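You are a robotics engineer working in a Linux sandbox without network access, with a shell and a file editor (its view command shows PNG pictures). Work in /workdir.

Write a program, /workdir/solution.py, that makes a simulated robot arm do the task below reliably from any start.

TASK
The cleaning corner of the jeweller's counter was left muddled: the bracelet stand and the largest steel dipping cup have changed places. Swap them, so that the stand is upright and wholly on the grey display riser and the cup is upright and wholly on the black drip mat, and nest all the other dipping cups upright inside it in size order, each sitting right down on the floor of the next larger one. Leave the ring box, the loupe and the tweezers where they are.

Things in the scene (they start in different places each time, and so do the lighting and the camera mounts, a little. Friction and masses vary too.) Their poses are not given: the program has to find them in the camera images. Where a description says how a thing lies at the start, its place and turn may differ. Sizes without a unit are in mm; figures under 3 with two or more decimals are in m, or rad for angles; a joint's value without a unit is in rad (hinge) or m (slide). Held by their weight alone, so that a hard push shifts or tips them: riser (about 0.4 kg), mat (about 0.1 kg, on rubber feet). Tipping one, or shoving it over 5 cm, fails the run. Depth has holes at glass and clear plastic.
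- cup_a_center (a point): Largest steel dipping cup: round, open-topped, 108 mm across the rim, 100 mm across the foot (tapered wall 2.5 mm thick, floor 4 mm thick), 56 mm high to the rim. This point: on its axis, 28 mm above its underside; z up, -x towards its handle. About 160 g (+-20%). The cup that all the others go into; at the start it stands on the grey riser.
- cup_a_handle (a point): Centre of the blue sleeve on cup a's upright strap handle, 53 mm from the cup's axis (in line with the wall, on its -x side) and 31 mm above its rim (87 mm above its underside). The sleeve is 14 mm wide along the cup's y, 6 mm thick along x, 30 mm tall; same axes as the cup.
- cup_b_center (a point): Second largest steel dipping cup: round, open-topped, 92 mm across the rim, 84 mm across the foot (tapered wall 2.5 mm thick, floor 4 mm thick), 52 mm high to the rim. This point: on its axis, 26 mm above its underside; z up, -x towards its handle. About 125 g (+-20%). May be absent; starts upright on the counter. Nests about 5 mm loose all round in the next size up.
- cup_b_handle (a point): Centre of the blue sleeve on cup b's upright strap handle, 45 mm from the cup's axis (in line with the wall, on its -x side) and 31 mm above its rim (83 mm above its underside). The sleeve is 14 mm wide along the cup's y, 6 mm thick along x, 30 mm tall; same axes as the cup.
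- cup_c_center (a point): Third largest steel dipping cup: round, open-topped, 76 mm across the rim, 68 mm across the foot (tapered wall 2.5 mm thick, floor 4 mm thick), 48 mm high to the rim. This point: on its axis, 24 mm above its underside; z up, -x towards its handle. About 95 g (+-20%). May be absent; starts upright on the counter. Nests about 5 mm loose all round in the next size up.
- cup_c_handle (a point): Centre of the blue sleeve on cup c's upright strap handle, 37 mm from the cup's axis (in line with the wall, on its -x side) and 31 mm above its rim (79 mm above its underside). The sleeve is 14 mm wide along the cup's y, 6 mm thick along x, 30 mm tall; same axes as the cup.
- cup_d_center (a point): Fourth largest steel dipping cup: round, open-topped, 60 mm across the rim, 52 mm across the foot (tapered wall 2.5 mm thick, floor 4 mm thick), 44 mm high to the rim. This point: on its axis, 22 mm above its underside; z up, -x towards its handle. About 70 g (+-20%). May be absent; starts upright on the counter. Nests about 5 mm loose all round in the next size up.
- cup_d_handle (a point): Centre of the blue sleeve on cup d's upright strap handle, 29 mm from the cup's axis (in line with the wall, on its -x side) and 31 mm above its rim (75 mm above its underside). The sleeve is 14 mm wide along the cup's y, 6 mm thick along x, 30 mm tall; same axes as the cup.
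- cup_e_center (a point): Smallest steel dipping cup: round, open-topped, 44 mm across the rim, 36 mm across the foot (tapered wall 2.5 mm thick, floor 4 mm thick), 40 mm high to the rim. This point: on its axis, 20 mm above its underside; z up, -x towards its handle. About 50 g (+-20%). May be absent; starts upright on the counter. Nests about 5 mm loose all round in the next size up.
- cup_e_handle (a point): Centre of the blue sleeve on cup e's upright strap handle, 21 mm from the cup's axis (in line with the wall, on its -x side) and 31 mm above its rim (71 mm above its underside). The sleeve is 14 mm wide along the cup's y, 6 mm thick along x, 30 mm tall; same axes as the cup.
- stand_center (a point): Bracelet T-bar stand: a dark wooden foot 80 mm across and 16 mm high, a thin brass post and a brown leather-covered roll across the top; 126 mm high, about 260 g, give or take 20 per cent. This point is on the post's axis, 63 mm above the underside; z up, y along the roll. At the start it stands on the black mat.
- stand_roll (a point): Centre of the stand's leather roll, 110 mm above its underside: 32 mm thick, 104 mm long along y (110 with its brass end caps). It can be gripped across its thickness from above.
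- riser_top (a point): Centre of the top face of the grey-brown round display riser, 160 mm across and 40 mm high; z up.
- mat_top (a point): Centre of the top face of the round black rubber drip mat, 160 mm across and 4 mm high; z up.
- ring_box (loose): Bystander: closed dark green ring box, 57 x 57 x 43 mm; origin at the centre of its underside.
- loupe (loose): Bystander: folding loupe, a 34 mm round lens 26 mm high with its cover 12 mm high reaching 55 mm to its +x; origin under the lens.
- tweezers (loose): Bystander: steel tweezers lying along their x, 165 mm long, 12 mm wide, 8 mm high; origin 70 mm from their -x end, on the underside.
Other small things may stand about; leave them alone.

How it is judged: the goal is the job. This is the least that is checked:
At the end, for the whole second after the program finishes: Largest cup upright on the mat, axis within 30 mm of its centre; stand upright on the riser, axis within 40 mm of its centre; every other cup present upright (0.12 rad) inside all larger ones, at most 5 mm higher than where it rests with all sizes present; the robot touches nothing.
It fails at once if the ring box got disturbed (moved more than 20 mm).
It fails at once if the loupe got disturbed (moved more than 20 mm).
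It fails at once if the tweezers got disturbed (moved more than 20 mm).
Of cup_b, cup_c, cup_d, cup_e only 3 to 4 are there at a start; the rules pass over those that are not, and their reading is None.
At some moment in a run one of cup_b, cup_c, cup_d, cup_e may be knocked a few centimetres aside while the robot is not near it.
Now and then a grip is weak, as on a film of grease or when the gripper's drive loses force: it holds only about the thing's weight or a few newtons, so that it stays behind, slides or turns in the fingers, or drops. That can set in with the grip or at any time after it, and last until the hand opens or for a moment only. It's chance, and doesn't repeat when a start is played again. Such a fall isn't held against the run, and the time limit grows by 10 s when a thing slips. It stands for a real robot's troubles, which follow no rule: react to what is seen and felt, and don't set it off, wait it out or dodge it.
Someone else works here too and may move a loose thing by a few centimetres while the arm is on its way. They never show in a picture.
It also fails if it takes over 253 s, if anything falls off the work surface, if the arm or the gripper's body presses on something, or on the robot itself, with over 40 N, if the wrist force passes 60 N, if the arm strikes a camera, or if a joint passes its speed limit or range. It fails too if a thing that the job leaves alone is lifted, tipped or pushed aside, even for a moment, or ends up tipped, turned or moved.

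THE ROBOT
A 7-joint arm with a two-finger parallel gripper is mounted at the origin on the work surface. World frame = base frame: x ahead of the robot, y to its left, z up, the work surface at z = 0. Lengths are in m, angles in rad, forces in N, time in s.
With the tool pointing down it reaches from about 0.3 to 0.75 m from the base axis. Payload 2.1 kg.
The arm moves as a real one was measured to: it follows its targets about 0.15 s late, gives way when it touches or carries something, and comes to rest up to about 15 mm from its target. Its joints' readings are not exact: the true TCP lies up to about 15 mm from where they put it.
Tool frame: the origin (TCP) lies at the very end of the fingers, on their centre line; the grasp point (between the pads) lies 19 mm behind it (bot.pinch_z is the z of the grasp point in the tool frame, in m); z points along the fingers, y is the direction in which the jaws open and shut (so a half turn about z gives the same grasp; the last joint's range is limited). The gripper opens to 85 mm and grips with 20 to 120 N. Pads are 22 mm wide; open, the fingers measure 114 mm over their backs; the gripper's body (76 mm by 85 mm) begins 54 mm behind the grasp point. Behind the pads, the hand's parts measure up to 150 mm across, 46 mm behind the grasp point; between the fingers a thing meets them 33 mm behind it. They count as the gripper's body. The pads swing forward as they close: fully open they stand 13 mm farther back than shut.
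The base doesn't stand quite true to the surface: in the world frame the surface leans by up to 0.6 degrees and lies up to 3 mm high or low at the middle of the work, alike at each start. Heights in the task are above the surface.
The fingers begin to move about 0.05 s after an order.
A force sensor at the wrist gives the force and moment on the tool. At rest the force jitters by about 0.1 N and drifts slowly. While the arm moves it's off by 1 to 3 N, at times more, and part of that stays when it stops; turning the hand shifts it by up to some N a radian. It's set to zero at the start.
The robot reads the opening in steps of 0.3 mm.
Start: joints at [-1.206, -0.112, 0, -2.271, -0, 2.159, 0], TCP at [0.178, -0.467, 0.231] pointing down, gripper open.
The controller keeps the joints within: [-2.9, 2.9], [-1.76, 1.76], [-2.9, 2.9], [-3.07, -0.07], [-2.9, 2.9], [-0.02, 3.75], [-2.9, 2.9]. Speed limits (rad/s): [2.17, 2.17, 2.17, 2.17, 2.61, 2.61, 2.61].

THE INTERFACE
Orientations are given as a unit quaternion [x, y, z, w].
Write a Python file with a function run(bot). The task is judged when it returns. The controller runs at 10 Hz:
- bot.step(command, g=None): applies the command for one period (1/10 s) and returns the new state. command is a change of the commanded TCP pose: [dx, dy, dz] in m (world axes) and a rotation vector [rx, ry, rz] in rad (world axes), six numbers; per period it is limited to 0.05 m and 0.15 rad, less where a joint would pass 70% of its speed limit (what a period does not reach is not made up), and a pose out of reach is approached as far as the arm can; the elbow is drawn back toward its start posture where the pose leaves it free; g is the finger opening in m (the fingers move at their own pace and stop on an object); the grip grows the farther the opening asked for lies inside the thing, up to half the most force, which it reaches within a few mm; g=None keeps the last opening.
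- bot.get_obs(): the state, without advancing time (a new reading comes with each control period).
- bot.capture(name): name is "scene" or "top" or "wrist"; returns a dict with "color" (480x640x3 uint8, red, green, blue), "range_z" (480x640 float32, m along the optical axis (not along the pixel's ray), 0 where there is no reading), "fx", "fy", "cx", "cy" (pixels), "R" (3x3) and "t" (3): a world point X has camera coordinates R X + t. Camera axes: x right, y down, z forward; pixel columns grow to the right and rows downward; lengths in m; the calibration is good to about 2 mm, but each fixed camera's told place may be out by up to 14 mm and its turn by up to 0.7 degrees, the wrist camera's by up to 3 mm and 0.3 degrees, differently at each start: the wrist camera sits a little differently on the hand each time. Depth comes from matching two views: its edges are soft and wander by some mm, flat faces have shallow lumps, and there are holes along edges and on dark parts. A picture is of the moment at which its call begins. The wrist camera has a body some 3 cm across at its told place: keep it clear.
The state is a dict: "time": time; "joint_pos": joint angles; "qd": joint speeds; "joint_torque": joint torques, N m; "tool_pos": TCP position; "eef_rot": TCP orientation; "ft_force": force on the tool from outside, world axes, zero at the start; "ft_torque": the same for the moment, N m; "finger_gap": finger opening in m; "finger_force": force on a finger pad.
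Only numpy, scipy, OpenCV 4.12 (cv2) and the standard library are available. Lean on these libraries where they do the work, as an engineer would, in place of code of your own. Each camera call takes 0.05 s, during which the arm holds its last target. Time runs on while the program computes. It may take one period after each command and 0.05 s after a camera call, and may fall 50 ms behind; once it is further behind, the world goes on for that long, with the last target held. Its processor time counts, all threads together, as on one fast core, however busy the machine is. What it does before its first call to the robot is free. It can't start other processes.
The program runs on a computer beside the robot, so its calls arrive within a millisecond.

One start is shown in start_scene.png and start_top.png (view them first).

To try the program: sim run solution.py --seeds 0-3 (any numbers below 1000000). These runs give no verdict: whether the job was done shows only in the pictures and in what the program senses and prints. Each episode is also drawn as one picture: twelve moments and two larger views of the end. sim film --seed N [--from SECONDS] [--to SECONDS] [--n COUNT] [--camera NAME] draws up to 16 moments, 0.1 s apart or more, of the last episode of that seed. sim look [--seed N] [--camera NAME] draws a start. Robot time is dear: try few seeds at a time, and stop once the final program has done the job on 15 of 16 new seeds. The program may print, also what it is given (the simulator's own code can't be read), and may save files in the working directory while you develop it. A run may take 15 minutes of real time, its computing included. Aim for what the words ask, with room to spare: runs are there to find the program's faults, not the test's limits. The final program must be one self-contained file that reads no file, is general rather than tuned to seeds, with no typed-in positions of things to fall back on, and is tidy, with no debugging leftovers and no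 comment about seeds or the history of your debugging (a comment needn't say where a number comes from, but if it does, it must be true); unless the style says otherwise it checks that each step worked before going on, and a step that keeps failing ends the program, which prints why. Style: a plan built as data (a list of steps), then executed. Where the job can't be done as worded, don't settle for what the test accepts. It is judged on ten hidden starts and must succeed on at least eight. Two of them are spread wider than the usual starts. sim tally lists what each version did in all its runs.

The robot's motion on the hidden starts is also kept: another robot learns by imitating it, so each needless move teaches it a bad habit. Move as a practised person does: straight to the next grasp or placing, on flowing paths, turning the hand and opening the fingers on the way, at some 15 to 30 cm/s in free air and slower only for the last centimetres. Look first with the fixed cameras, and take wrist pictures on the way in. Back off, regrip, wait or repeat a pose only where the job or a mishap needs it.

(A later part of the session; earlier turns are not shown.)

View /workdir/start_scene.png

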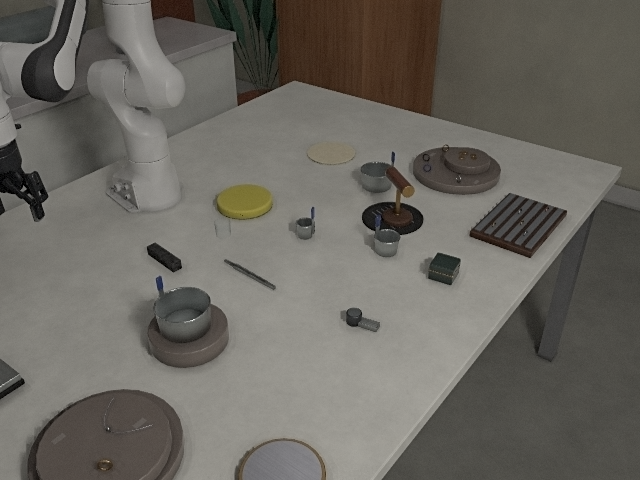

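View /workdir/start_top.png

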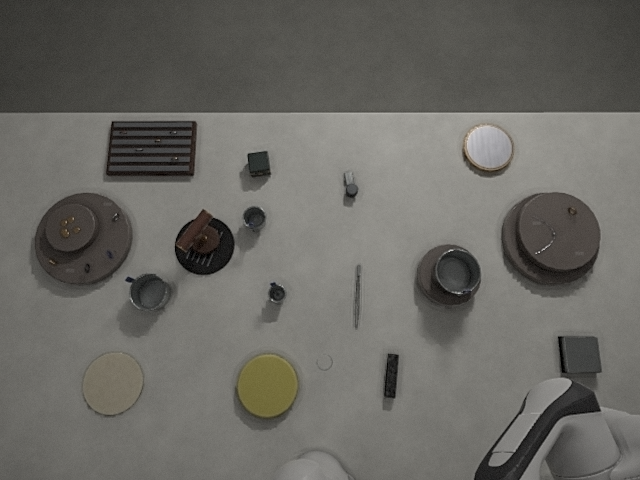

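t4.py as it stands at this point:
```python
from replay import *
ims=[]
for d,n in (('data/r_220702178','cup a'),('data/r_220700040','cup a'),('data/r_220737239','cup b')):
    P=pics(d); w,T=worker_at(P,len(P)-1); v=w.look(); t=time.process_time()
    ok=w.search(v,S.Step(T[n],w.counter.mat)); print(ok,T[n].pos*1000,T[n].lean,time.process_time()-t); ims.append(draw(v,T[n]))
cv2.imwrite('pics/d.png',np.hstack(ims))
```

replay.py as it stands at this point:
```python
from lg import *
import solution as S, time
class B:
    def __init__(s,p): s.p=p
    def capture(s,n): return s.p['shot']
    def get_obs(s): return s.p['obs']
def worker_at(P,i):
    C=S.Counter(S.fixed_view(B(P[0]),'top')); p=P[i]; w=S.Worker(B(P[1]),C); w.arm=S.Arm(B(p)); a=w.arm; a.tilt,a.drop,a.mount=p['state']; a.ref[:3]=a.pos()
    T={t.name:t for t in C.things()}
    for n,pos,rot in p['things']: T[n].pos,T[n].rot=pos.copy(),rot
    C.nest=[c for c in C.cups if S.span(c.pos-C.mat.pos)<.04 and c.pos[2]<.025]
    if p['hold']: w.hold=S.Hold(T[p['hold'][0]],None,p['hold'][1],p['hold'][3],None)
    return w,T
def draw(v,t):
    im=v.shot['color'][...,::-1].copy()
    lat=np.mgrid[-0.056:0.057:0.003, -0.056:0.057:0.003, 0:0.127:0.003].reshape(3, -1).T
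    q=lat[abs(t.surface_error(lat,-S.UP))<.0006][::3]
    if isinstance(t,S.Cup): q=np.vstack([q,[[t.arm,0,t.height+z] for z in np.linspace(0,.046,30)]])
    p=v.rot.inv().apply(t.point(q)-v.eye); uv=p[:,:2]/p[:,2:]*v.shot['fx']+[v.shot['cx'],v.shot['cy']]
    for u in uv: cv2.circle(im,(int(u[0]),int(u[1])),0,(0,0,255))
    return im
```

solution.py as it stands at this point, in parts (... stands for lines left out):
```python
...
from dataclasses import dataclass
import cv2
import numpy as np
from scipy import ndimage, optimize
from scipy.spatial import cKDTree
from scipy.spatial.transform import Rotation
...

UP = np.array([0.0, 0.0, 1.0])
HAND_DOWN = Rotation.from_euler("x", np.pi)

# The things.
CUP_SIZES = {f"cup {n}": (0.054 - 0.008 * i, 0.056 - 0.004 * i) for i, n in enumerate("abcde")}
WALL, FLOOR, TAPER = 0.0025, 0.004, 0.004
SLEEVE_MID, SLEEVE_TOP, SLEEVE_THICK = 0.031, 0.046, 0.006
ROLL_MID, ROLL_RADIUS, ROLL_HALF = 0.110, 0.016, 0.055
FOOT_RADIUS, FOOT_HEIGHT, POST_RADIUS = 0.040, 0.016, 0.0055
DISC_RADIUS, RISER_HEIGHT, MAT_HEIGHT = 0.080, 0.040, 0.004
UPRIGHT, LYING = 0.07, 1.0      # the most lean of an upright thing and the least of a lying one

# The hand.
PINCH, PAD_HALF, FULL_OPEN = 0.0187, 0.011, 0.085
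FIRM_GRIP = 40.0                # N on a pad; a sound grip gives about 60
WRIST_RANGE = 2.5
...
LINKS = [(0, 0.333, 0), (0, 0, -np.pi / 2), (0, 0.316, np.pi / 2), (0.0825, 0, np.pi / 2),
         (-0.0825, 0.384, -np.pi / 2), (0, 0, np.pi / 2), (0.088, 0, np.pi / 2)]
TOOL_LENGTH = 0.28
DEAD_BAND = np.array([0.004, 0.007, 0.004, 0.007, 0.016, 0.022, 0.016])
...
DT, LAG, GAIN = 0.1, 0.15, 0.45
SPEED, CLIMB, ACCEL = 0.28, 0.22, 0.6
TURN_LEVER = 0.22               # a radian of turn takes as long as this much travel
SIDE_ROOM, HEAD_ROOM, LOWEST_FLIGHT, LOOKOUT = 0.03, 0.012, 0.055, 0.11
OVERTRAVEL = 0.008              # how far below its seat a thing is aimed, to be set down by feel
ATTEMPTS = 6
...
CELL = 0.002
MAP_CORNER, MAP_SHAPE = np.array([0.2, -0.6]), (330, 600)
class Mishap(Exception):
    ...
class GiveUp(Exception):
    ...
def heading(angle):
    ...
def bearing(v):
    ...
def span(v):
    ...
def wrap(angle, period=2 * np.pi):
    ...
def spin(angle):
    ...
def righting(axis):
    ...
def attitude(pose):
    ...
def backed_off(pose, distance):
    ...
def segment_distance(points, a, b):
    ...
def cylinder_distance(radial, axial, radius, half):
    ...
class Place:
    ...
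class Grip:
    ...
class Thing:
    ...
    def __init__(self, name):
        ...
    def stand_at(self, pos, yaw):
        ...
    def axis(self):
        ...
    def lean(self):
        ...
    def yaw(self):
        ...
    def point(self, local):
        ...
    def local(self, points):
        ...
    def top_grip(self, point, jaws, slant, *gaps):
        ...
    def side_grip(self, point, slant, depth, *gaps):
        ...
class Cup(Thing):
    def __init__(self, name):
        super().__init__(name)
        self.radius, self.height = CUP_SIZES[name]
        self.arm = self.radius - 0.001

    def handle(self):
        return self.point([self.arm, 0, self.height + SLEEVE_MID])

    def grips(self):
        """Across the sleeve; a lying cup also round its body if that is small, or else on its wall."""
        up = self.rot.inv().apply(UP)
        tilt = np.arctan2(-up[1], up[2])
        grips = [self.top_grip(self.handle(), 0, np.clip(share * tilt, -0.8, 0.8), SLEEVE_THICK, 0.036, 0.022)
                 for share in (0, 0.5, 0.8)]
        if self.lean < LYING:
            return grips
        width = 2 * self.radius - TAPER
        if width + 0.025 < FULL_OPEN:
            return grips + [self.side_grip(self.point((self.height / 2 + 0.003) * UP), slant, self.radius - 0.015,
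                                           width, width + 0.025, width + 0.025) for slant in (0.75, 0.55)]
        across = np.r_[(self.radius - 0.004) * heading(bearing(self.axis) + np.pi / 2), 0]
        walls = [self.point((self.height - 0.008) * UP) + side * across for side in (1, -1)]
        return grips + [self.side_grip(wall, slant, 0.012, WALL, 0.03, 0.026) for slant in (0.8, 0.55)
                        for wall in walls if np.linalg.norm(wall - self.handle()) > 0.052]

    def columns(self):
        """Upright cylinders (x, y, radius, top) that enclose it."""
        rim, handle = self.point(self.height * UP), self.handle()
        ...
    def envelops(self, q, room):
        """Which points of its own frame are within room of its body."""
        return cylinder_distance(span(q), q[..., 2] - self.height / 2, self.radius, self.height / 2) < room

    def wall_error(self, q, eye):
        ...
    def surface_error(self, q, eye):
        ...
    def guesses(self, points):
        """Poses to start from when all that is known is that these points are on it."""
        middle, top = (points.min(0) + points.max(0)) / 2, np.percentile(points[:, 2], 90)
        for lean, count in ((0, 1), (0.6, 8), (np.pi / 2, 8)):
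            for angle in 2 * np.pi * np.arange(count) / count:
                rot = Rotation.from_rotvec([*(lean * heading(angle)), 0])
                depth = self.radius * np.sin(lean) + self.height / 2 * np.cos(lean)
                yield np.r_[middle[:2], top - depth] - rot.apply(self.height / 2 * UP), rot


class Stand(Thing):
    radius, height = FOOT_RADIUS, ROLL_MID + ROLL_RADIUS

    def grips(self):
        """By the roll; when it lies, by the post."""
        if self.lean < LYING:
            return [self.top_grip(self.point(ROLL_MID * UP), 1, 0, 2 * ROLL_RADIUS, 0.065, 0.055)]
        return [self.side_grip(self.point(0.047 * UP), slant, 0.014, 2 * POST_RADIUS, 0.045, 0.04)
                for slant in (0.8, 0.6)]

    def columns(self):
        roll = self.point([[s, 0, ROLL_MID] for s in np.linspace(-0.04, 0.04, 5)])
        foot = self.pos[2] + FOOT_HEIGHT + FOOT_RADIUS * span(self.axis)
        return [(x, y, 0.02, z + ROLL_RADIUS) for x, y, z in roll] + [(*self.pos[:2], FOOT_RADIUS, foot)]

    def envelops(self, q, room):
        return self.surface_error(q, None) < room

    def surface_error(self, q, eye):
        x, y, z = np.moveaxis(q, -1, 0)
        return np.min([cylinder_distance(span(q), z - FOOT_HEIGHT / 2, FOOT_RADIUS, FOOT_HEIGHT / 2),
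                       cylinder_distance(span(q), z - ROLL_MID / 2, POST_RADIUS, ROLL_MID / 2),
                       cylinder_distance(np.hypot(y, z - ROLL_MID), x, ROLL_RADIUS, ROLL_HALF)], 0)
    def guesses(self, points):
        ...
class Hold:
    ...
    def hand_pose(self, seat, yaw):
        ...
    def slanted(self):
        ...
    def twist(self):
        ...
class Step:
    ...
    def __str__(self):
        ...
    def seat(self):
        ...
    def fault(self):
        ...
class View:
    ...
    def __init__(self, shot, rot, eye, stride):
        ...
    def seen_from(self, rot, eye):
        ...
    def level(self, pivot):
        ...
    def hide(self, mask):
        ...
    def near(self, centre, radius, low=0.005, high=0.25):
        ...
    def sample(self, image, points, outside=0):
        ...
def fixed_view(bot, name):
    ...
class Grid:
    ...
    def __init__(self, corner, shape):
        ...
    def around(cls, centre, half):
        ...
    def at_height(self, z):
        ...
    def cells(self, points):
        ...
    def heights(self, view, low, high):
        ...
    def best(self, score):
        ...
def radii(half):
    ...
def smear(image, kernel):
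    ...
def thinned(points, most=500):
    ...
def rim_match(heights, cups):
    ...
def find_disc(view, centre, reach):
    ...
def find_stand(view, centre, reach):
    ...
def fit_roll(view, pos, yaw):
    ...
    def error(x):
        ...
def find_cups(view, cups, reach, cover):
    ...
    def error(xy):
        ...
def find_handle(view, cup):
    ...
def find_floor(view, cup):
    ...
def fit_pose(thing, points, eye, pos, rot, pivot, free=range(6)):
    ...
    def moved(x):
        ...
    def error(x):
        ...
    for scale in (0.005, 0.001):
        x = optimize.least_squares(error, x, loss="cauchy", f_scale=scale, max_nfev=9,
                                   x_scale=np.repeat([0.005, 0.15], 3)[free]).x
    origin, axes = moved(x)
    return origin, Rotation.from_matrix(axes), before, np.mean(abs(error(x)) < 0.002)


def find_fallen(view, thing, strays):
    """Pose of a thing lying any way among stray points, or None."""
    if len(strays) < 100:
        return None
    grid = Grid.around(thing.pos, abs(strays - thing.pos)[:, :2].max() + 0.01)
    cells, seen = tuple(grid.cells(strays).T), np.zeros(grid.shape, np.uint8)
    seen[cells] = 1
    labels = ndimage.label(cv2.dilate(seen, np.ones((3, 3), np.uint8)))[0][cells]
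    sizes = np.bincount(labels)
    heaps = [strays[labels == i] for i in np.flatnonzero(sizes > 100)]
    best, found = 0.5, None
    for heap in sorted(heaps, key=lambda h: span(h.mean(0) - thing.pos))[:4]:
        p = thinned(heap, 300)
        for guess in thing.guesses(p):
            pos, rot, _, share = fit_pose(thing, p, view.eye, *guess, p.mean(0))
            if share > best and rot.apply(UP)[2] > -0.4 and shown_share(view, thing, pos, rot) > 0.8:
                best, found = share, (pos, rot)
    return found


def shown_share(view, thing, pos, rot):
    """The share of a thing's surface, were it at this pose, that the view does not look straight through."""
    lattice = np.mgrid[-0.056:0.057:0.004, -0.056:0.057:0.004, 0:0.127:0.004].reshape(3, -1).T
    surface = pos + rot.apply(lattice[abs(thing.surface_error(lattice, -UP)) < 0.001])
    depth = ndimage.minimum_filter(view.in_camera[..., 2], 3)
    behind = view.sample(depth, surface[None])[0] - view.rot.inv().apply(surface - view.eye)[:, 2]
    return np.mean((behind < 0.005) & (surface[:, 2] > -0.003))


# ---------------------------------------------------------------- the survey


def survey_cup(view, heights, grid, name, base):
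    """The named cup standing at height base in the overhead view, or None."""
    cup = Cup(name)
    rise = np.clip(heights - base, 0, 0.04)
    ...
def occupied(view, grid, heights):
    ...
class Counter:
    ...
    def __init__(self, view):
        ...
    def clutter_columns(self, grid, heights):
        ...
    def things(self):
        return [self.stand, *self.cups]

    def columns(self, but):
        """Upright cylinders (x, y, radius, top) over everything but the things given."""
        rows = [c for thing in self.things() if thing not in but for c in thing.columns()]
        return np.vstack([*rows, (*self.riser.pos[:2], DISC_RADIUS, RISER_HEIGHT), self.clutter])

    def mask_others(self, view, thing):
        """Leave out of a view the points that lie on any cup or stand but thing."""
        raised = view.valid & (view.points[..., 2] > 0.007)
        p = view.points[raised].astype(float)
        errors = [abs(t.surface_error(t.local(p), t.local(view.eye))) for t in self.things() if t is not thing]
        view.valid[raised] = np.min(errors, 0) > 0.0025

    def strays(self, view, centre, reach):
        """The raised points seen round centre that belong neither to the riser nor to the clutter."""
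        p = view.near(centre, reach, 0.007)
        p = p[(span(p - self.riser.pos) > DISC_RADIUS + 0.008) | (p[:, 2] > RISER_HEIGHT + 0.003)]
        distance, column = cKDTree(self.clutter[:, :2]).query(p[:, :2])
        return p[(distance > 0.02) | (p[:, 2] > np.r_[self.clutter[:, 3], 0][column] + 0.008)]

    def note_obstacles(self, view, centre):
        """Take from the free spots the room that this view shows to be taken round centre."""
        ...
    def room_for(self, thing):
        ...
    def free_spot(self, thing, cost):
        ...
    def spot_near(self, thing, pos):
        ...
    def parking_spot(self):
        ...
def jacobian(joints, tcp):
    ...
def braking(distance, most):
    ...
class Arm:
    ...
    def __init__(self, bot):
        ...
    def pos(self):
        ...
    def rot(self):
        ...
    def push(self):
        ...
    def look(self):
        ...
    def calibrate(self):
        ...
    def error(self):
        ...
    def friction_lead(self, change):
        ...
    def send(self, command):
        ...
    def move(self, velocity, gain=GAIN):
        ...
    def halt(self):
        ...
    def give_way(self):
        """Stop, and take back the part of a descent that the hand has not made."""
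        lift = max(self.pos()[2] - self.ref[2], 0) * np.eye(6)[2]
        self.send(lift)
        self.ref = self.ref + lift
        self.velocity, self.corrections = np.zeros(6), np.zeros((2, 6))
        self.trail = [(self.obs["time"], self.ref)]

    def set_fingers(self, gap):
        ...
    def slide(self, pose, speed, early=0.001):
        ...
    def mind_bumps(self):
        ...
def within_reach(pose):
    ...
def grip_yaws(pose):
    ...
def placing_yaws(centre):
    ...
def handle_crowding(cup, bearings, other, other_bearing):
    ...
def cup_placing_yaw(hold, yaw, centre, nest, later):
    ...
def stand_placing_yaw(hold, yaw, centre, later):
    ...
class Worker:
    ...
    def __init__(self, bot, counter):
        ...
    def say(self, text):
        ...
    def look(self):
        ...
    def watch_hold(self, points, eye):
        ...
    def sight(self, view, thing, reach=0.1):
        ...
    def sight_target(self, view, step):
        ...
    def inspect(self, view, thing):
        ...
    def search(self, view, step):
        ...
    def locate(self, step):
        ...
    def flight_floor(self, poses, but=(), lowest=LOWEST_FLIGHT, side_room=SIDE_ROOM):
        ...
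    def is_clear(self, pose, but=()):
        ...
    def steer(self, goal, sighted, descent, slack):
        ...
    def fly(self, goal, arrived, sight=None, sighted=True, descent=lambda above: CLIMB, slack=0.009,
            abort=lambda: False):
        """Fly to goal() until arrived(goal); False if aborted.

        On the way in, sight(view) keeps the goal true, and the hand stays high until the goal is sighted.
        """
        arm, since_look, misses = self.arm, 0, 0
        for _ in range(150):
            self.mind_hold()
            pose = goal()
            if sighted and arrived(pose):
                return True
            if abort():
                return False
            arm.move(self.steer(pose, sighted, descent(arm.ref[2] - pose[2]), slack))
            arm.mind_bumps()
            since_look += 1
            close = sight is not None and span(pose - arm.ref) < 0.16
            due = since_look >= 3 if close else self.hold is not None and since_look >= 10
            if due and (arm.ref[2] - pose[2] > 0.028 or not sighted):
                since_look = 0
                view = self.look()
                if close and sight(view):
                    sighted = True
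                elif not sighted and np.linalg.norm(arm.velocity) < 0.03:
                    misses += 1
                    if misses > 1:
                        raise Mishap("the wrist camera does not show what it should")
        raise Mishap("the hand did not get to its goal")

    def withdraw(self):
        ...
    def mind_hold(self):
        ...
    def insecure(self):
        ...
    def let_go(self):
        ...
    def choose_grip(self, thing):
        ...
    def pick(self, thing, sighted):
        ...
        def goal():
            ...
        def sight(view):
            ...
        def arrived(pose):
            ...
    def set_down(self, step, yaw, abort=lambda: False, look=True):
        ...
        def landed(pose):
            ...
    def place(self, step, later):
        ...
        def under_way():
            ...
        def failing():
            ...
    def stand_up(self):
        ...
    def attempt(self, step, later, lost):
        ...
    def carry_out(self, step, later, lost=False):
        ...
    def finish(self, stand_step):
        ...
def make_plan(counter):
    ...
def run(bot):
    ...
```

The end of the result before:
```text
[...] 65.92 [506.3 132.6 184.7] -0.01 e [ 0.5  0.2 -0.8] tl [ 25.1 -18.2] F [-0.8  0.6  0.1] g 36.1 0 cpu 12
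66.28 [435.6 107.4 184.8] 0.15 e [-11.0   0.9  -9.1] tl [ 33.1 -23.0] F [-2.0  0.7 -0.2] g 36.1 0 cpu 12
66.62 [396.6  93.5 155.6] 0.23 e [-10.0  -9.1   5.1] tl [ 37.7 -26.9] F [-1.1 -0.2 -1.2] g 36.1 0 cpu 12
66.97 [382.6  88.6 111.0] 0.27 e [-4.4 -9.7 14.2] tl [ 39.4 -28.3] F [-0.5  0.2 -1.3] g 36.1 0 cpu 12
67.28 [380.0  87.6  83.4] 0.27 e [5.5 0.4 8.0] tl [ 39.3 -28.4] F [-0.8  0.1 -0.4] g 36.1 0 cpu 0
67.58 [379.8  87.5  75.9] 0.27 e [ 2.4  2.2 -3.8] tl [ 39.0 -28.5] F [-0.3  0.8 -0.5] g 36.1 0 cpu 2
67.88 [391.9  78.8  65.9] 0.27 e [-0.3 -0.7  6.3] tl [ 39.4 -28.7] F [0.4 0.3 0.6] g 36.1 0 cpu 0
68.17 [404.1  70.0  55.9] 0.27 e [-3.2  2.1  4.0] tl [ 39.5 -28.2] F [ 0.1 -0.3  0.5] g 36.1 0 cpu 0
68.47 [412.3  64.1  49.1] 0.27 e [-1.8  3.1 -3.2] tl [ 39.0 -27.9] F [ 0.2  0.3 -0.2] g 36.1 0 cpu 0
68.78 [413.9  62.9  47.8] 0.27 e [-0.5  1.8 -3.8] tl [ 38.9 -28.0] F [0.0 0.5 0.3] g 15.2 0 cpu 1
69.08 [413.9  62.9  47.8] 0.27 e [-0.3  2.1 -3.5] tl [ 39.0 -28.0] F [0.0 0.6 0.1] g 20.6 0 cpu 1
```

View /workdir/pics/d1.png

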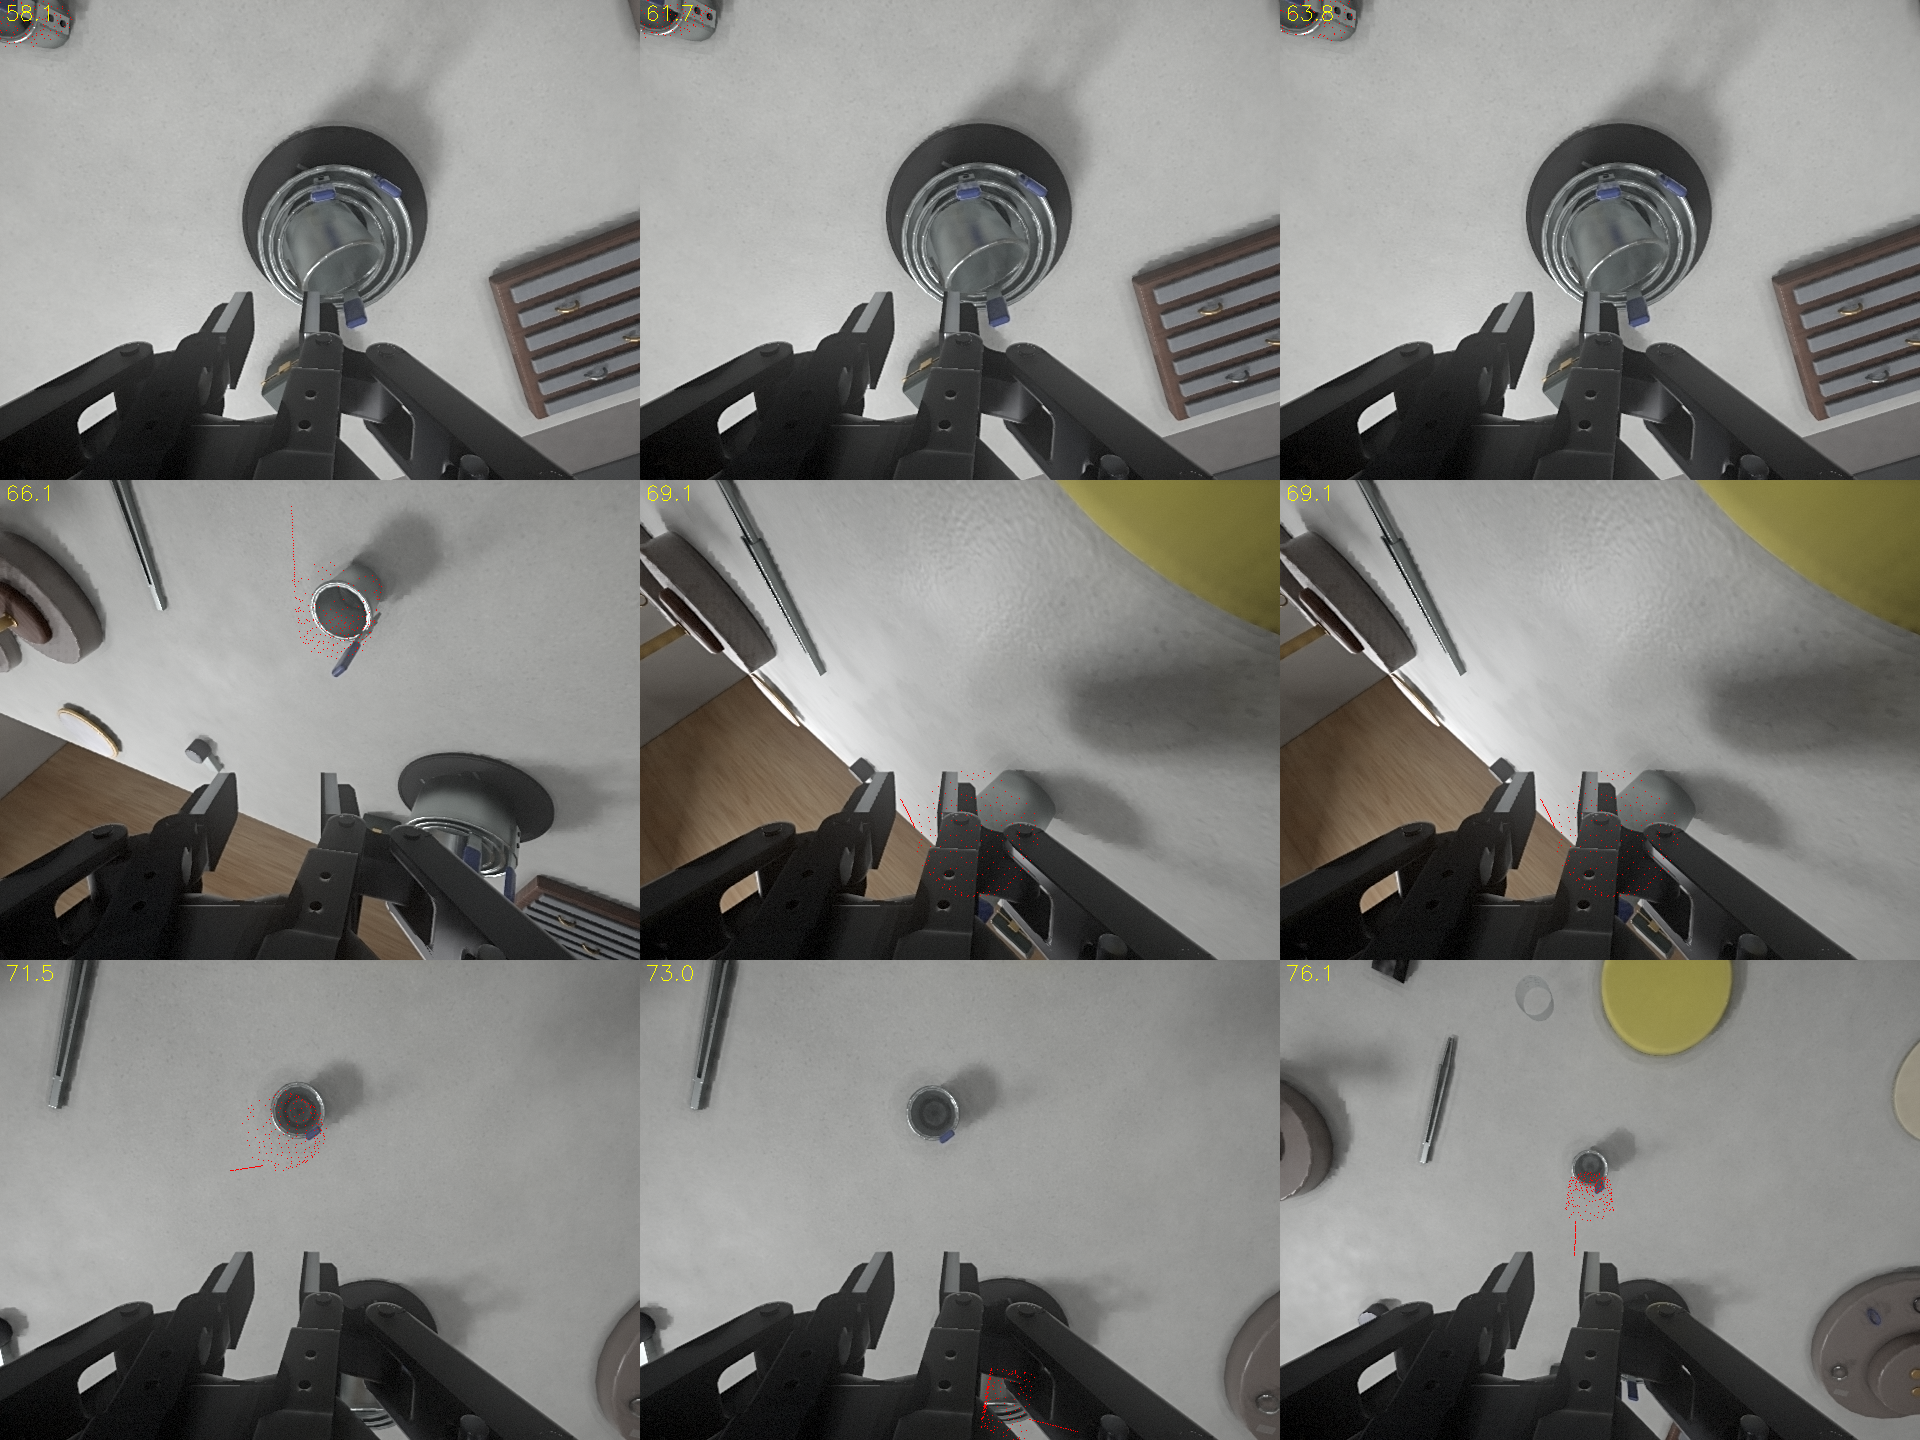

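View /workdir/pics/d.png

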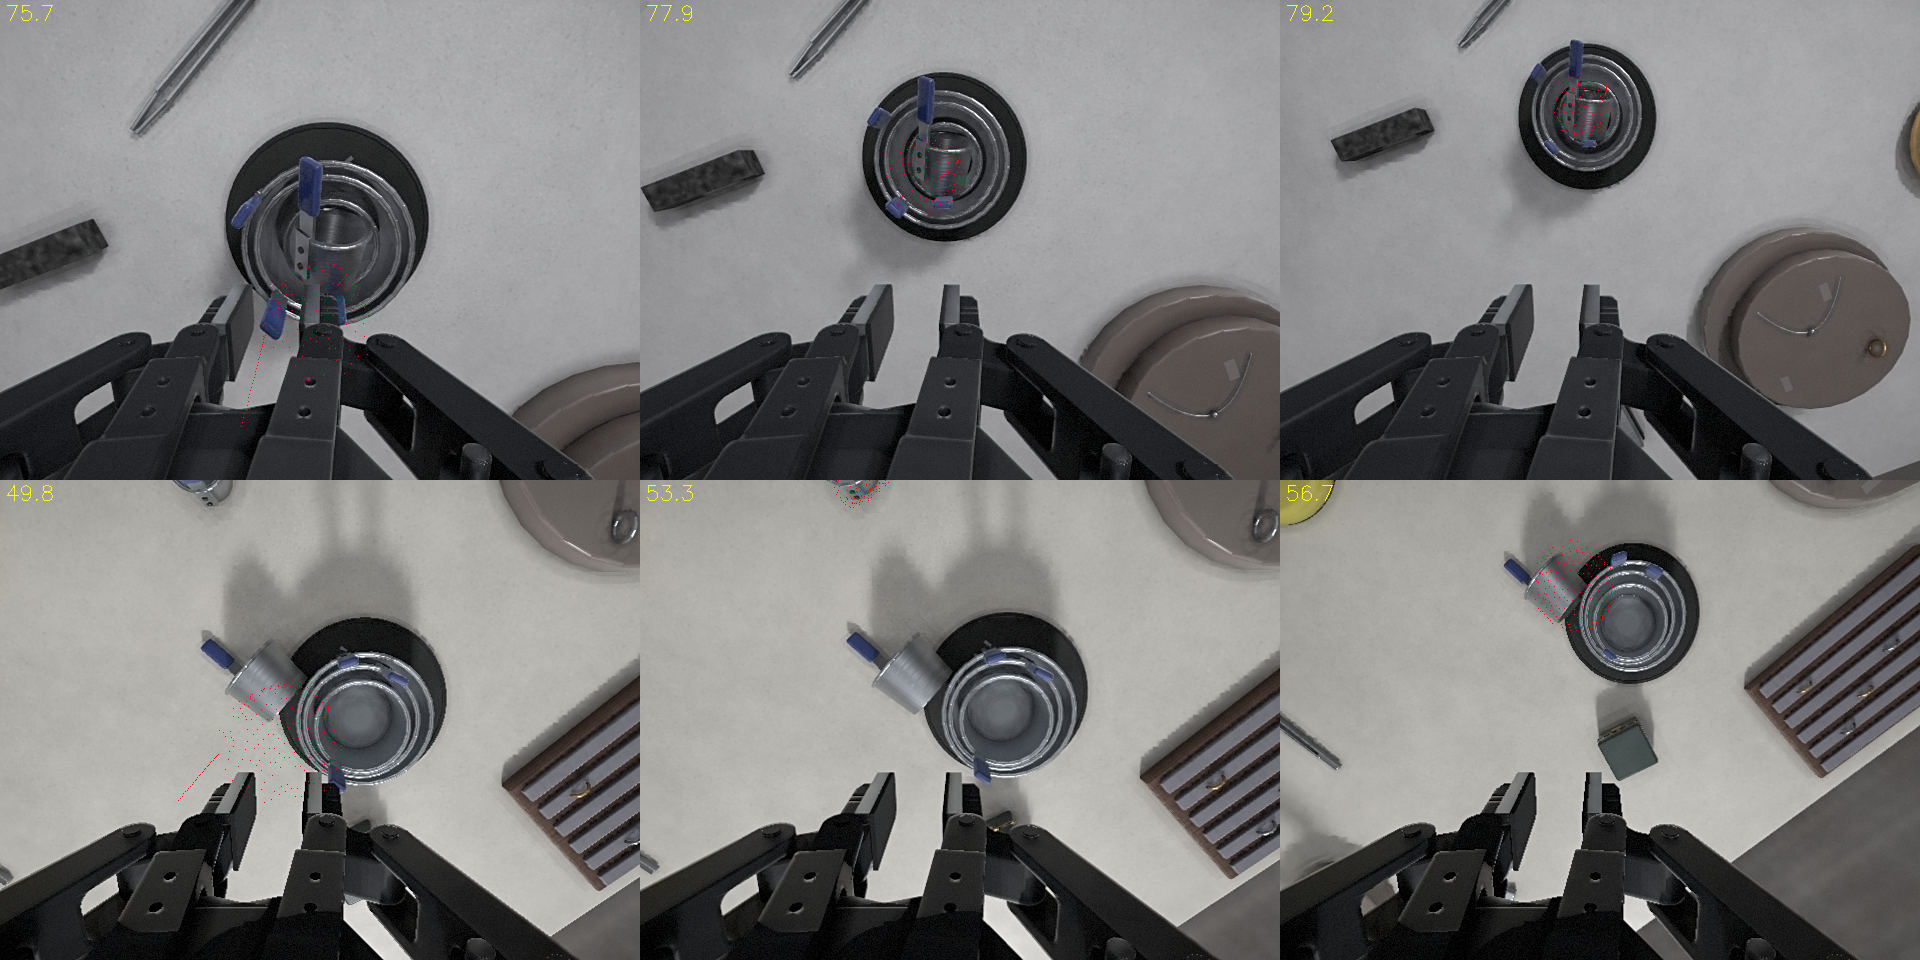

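```bash
cd /workdir; python3 - <<'E'
s=open('solution.py').read()
def rep(a,b):
    global s
    assert s.count(a)==1,(s.count(a),a)
    s=s.replace(a,b)
def between(a,b,new):
    global s
    i=s.index(a); j=s.index(b,i); s=s[:i]+new+s[j:]
rep('''            if abort():
                return False
            arm.move(self.steer(pose, sighted, descent(arm.ref[2] - pose[2]), slack))
            arm.mind_bumps()
''','''            if abort():
                return False
            arm.mind_bumps()
            arm.move(self.steer(pose, sighted, descent(arm.ref[2] - pose[2]), slack))
''')
rep('''        self.velocity, self.corrections = np.zeros(6), np.zeros((2, 6))
        self.trail = [(self.obs["time"], self.ref)]
''','''        self.velocity, self.corrections = np.zeros(6), np.zeros((2, 6))
        self.trail = [(self.obs["time"], self.ref)]
''')
between('''    def grips(self):
        """Across the sleeve;''',"        across = ",'''    def grips(self):
        """Best first: across the sleeve; a lying cup also round its body if that is small, or else on its wall."""
        up = self.rot.inv().apply(UP)
        about_x, about_y = np.arctan2(-up[1], up[2]), np.arctan2(up[0], up[2])
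        grips = [self.top_grip(self.handle(), 0, np.clip(share * about_x, -0.8, 0.8), SLEEVE_THICK, 0.036, 0.022)
                 for share in (0, 0.5, 0.8)]
        grips += [self.top_grip(self.handle(), 1, np.clip(share * about_y, -0.8, 0.9), SLEEVE_WIDE, 0.04, 0.03)
                  for share in (0.5, 0.8)]
        if self.lean < LYING or up[0] > 0.5:
            return grips
        width = 2 * self.radius - TAPER
        if width + 0.025 < FULL_OPEN:
            return grips + [self.side_grip(self.point((self.height / 2 + 0.003) * UP), slant, self.radius - 0.015,
                                           width, width + 0.025, width + 0.025) for slant in (0.75, 0.55)]
''')
rep("SLEEVE_MID, SLEEVE_TOP, SLEEVE_THICK = 0.031, 0.046, 0.006","SLEEVE_MID, SLEEVE_TOP, SLEEVE_THICK, SLEEVE_WIDE = 0.031, 0.046, 0.006, 0.014")
rep('''        """Which points of its own frame are within room of its body."""
        return cylinder_distance(span(q), q[..., 2] - self.height / 2, self.radius, self.height / 2) < room
''','''        """Which points of its own frame are inside it or within room of it."""
        body = cylinder_distance(span(q), q[:, 2] - self.height / 2, self.radius, self.height / 2)
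        handle = cylinder_distance(span(q - [self.arm, 0, 0]), q[:, 2] - self.height, SLEEVE_WIDE / 2, SLEEVE_TOP)
        return np.minimum(body, handle) < room
''')
between("    def mask_others(","    def strays(",'''    def mask_others(self, view, thing):
        """Leave every other cup and the stand out of a view, but not what is inside the innermost cup."""
        raised = view.valid & (view.points[..., 2] > 0.007)
        p = view.points[raised].astype(float)
        known = np.any([t.envelops(t.local(p), 0.004) for t in self.things() if t is not thing], 0)
        for cup in self.nest[-1:]:
            q = cup.local(p)
            known &= (cup.wall_error(q, cup.local(view.eye)) > -0.002) | (q[:, 2] < FLOOR + 0.002)
        view.valid[raised] = ~known

''')
between("def find_fallen(","# ---------------------------------------------------------------- the survey",'''def find_fallen(view, thing, strays):
    """Pose of a thing lying any way but upside down among stray points, or None."""
    if len(strays) < 100:
        return None
    grid = Grid.around(thing.pos, abs(strays - thing.pos)[:, :2].max() + 0.01)
    cells, seen = tuple(grid.cells(strays).T), np.zeros(grid.shape, np.uint8)
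    seen[cells] = 1
    labels = ndimage.label(cv2.dilate(seen, np.ones((3, 3), np.uint8)))[0][cells]
    heaps = [strays[labels == i] for i in np.flatnonzero(np.bincount(labels) > 100)]
    lattice = np.mgrid[-0.055:0.056:0.002, -0.055:0.056:0.002, 0.0001:0.127:0.004].reshape(3, -1).T
    surface = thinned(lattice[abs(thing.surface_error(lattice, -UP)) < 0.001], 2000)
    best, found = 0.14, None
    for heap in sorted(heaps, key=lambda h: span(h.mean(0) - thing.pos))[:3]:
        p = thinned(heap, 300)
        for guess in thing.guesses(p):
            pos, rot, _, _ = fit_pose(thing, p, view.eye, *guess, p.mean(0))
            score = evidence(view, pos + rot.apply(surface))
            if score > best and rot.apply(UP)[2] > -0.45:
                best, found = score, (pos, rot)
    return found


def evidence(view, surface):
    """The share of these surface points that the view shows, less a penalty for those it looks through."""
    depth, own = view.in_camera[..., 2], view.rot.inv().apply(surface - view.eye)[:, 2]
    shown = abs(view.sample(depth * view.valid, surface[None])[0] - own) < 0.003
    through = view.sample(ndimage.minimum_filter(depth, 3), surface[None])[0] - own > 0.005
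    return shown.mean() - 3 * np.mean(through | (surface[:, 2] < -0.003))


''')
rep('''        middle, top = (points.min(0) + points.max(0)) / 2, np.percentile(points[:, 2], 90)
        for lean, count in ((0, 1), (0.6, 8), (np.pi / 2, 8)):''','''        middle, top = np.percentile(points, [5, 95], 0).mean(0), np.percentile(points[:, 2], 90)
        for lean, count in ((0, 1), (0.7, 8), (np.pi / 2, 12)):''')
open('solution.py','w').write(s)
E
cat > t4.py <<'E'
from replay import *
ims=[]
ev=S.evidence; best=[]
def e2(*a): r=ev(*a); best.append(r); return r
S.evidence=e2
for d,n,tt in (('220702178','cup a',17),('220700040','cup a',16),('220737239','cup b',44),('220898357','cup b',35.2),('220939473','cup b',32.5),('221166344','cup d',55.8),('221166344','cup d',73),('221167984','stand',5.4),('221167984','cup d',53.2),('221167984','cup e',75.7),('221167984','cup e',77.9),('221173239','cup d',49.8),('221173239','cup d',56.7),('221200187','cup c',40.9),('221200187','cup e',66.3),('220948699','cup c',46.5)):
    P=pics('data/r_'+d); i=min(range(2,len(P)),key=lambda i:abs(P[i]['obs']['time']-tt)); w,T=worker_at(P,i); v=w.look(); t=time.process_time(); best.clear(); C=w.counter
    C.nest=[c for c in C.nest if c.radius>T[n].radius] if n!='stand' else []
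    ok=w.search(v,S.Step(T[n],C.nest[-1] if C.nest else C.mat)); g=None
    if ok:
        try: g=w.choose_grip(T[n])
        except S.GiveUp as e: g='none'
    print(d,n,ok,T[n].pos*1000,'%.2f %.2fs'%(T[n].lean,time.process_time()-t),'%.2f'%max(best+[-9]),g); ims.append(cv2.resize(draw(v,T[n]),None,fx=.8,fy=.8,interpolation=cv2.INTER_AREA))
cv2.imwrite('pics/d.png',np.vstack([np.hstack(ims[i:i+4]) for i in range(0,16,4)]))
E
sed -i 's/cv2.circle(im,(int(u\[0\]),int(u\[1\])),0,(0,0,255))/cv2.circle(im,(int(u[0]),int(u[1])),1,(0,0,255))/' replay.py; python3 t4.py
```

View /workdir/pics/d.png

```text
220702178 cup a True [497.5 167.2  49.4] 1.51 0.30s 0.37 (1, np.float64(1.3282081255259603))
220700040 cup a True [ 481.8 -133.1   49.8] 1.47 0.30s 0.14 (6, np.float64(-1.8637684025353023))
220737239 cup b False [582.4 196.7 139.1] 0.00 0.25s -1.88 None
220898357 cup b True [480.6 233.6  74.6] 1.11 0.52s 0.15 (1, np.float64(1.4504925690063981))
220939473 cup b False [601.1 158.8  43.2] 0.95 0.49s 0.17 None
221166344 cup d False [674.6 215.1  47.3] 0.79 0.49s 0.21 None
221166344 cup d False [701.0 207.0  72.8] 0.00 0.21s 0.01 None
221167984 stand True [ 436.4 -191.3   41.3] 1.74 0.32s 0.31 (0, np.float64(1.2740966624126582))
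221167984 cup d True [ 409.4 -102.1   25.4] 1.47 0.48s 0.21 (5, np.float64(0.686657944413132))
221167984 cup e True [ 463.0 -295.3   57.5] 1.27 0.67s 0.17 (1, np.float64(-1.7225220382455761))
221167984 cup e True [ 457.6 -295.9   59.0] 1.31 0.46s 0.16 (1, np.float64(-1.8973326283905063))
221173239 cup d True [577.8 248.2  30.0] 1.55 0.46s 0.19 (5, np.float64(0.08922135764525452))
221173239 cup d True [575.9 247.0  31.3] 1.59 0.25s 0.26 (5, np.float64(0.08020002094252687))
221200187 cup c True [611.0 203.3  43.5] 0.68 0.29s 0.20 (0, np.float64(-0.2855502532412686))
221200187 cup e True [620.1 184.1  20.5] 0.00 0.03s -9.00 (0, np.float64(-0.14681518409171934))
220948699 cup c True [ 488.9 -296.3   10.6] 0.10 0.27s 0.44 (0, np.float64(-0.41035244805345106))
```

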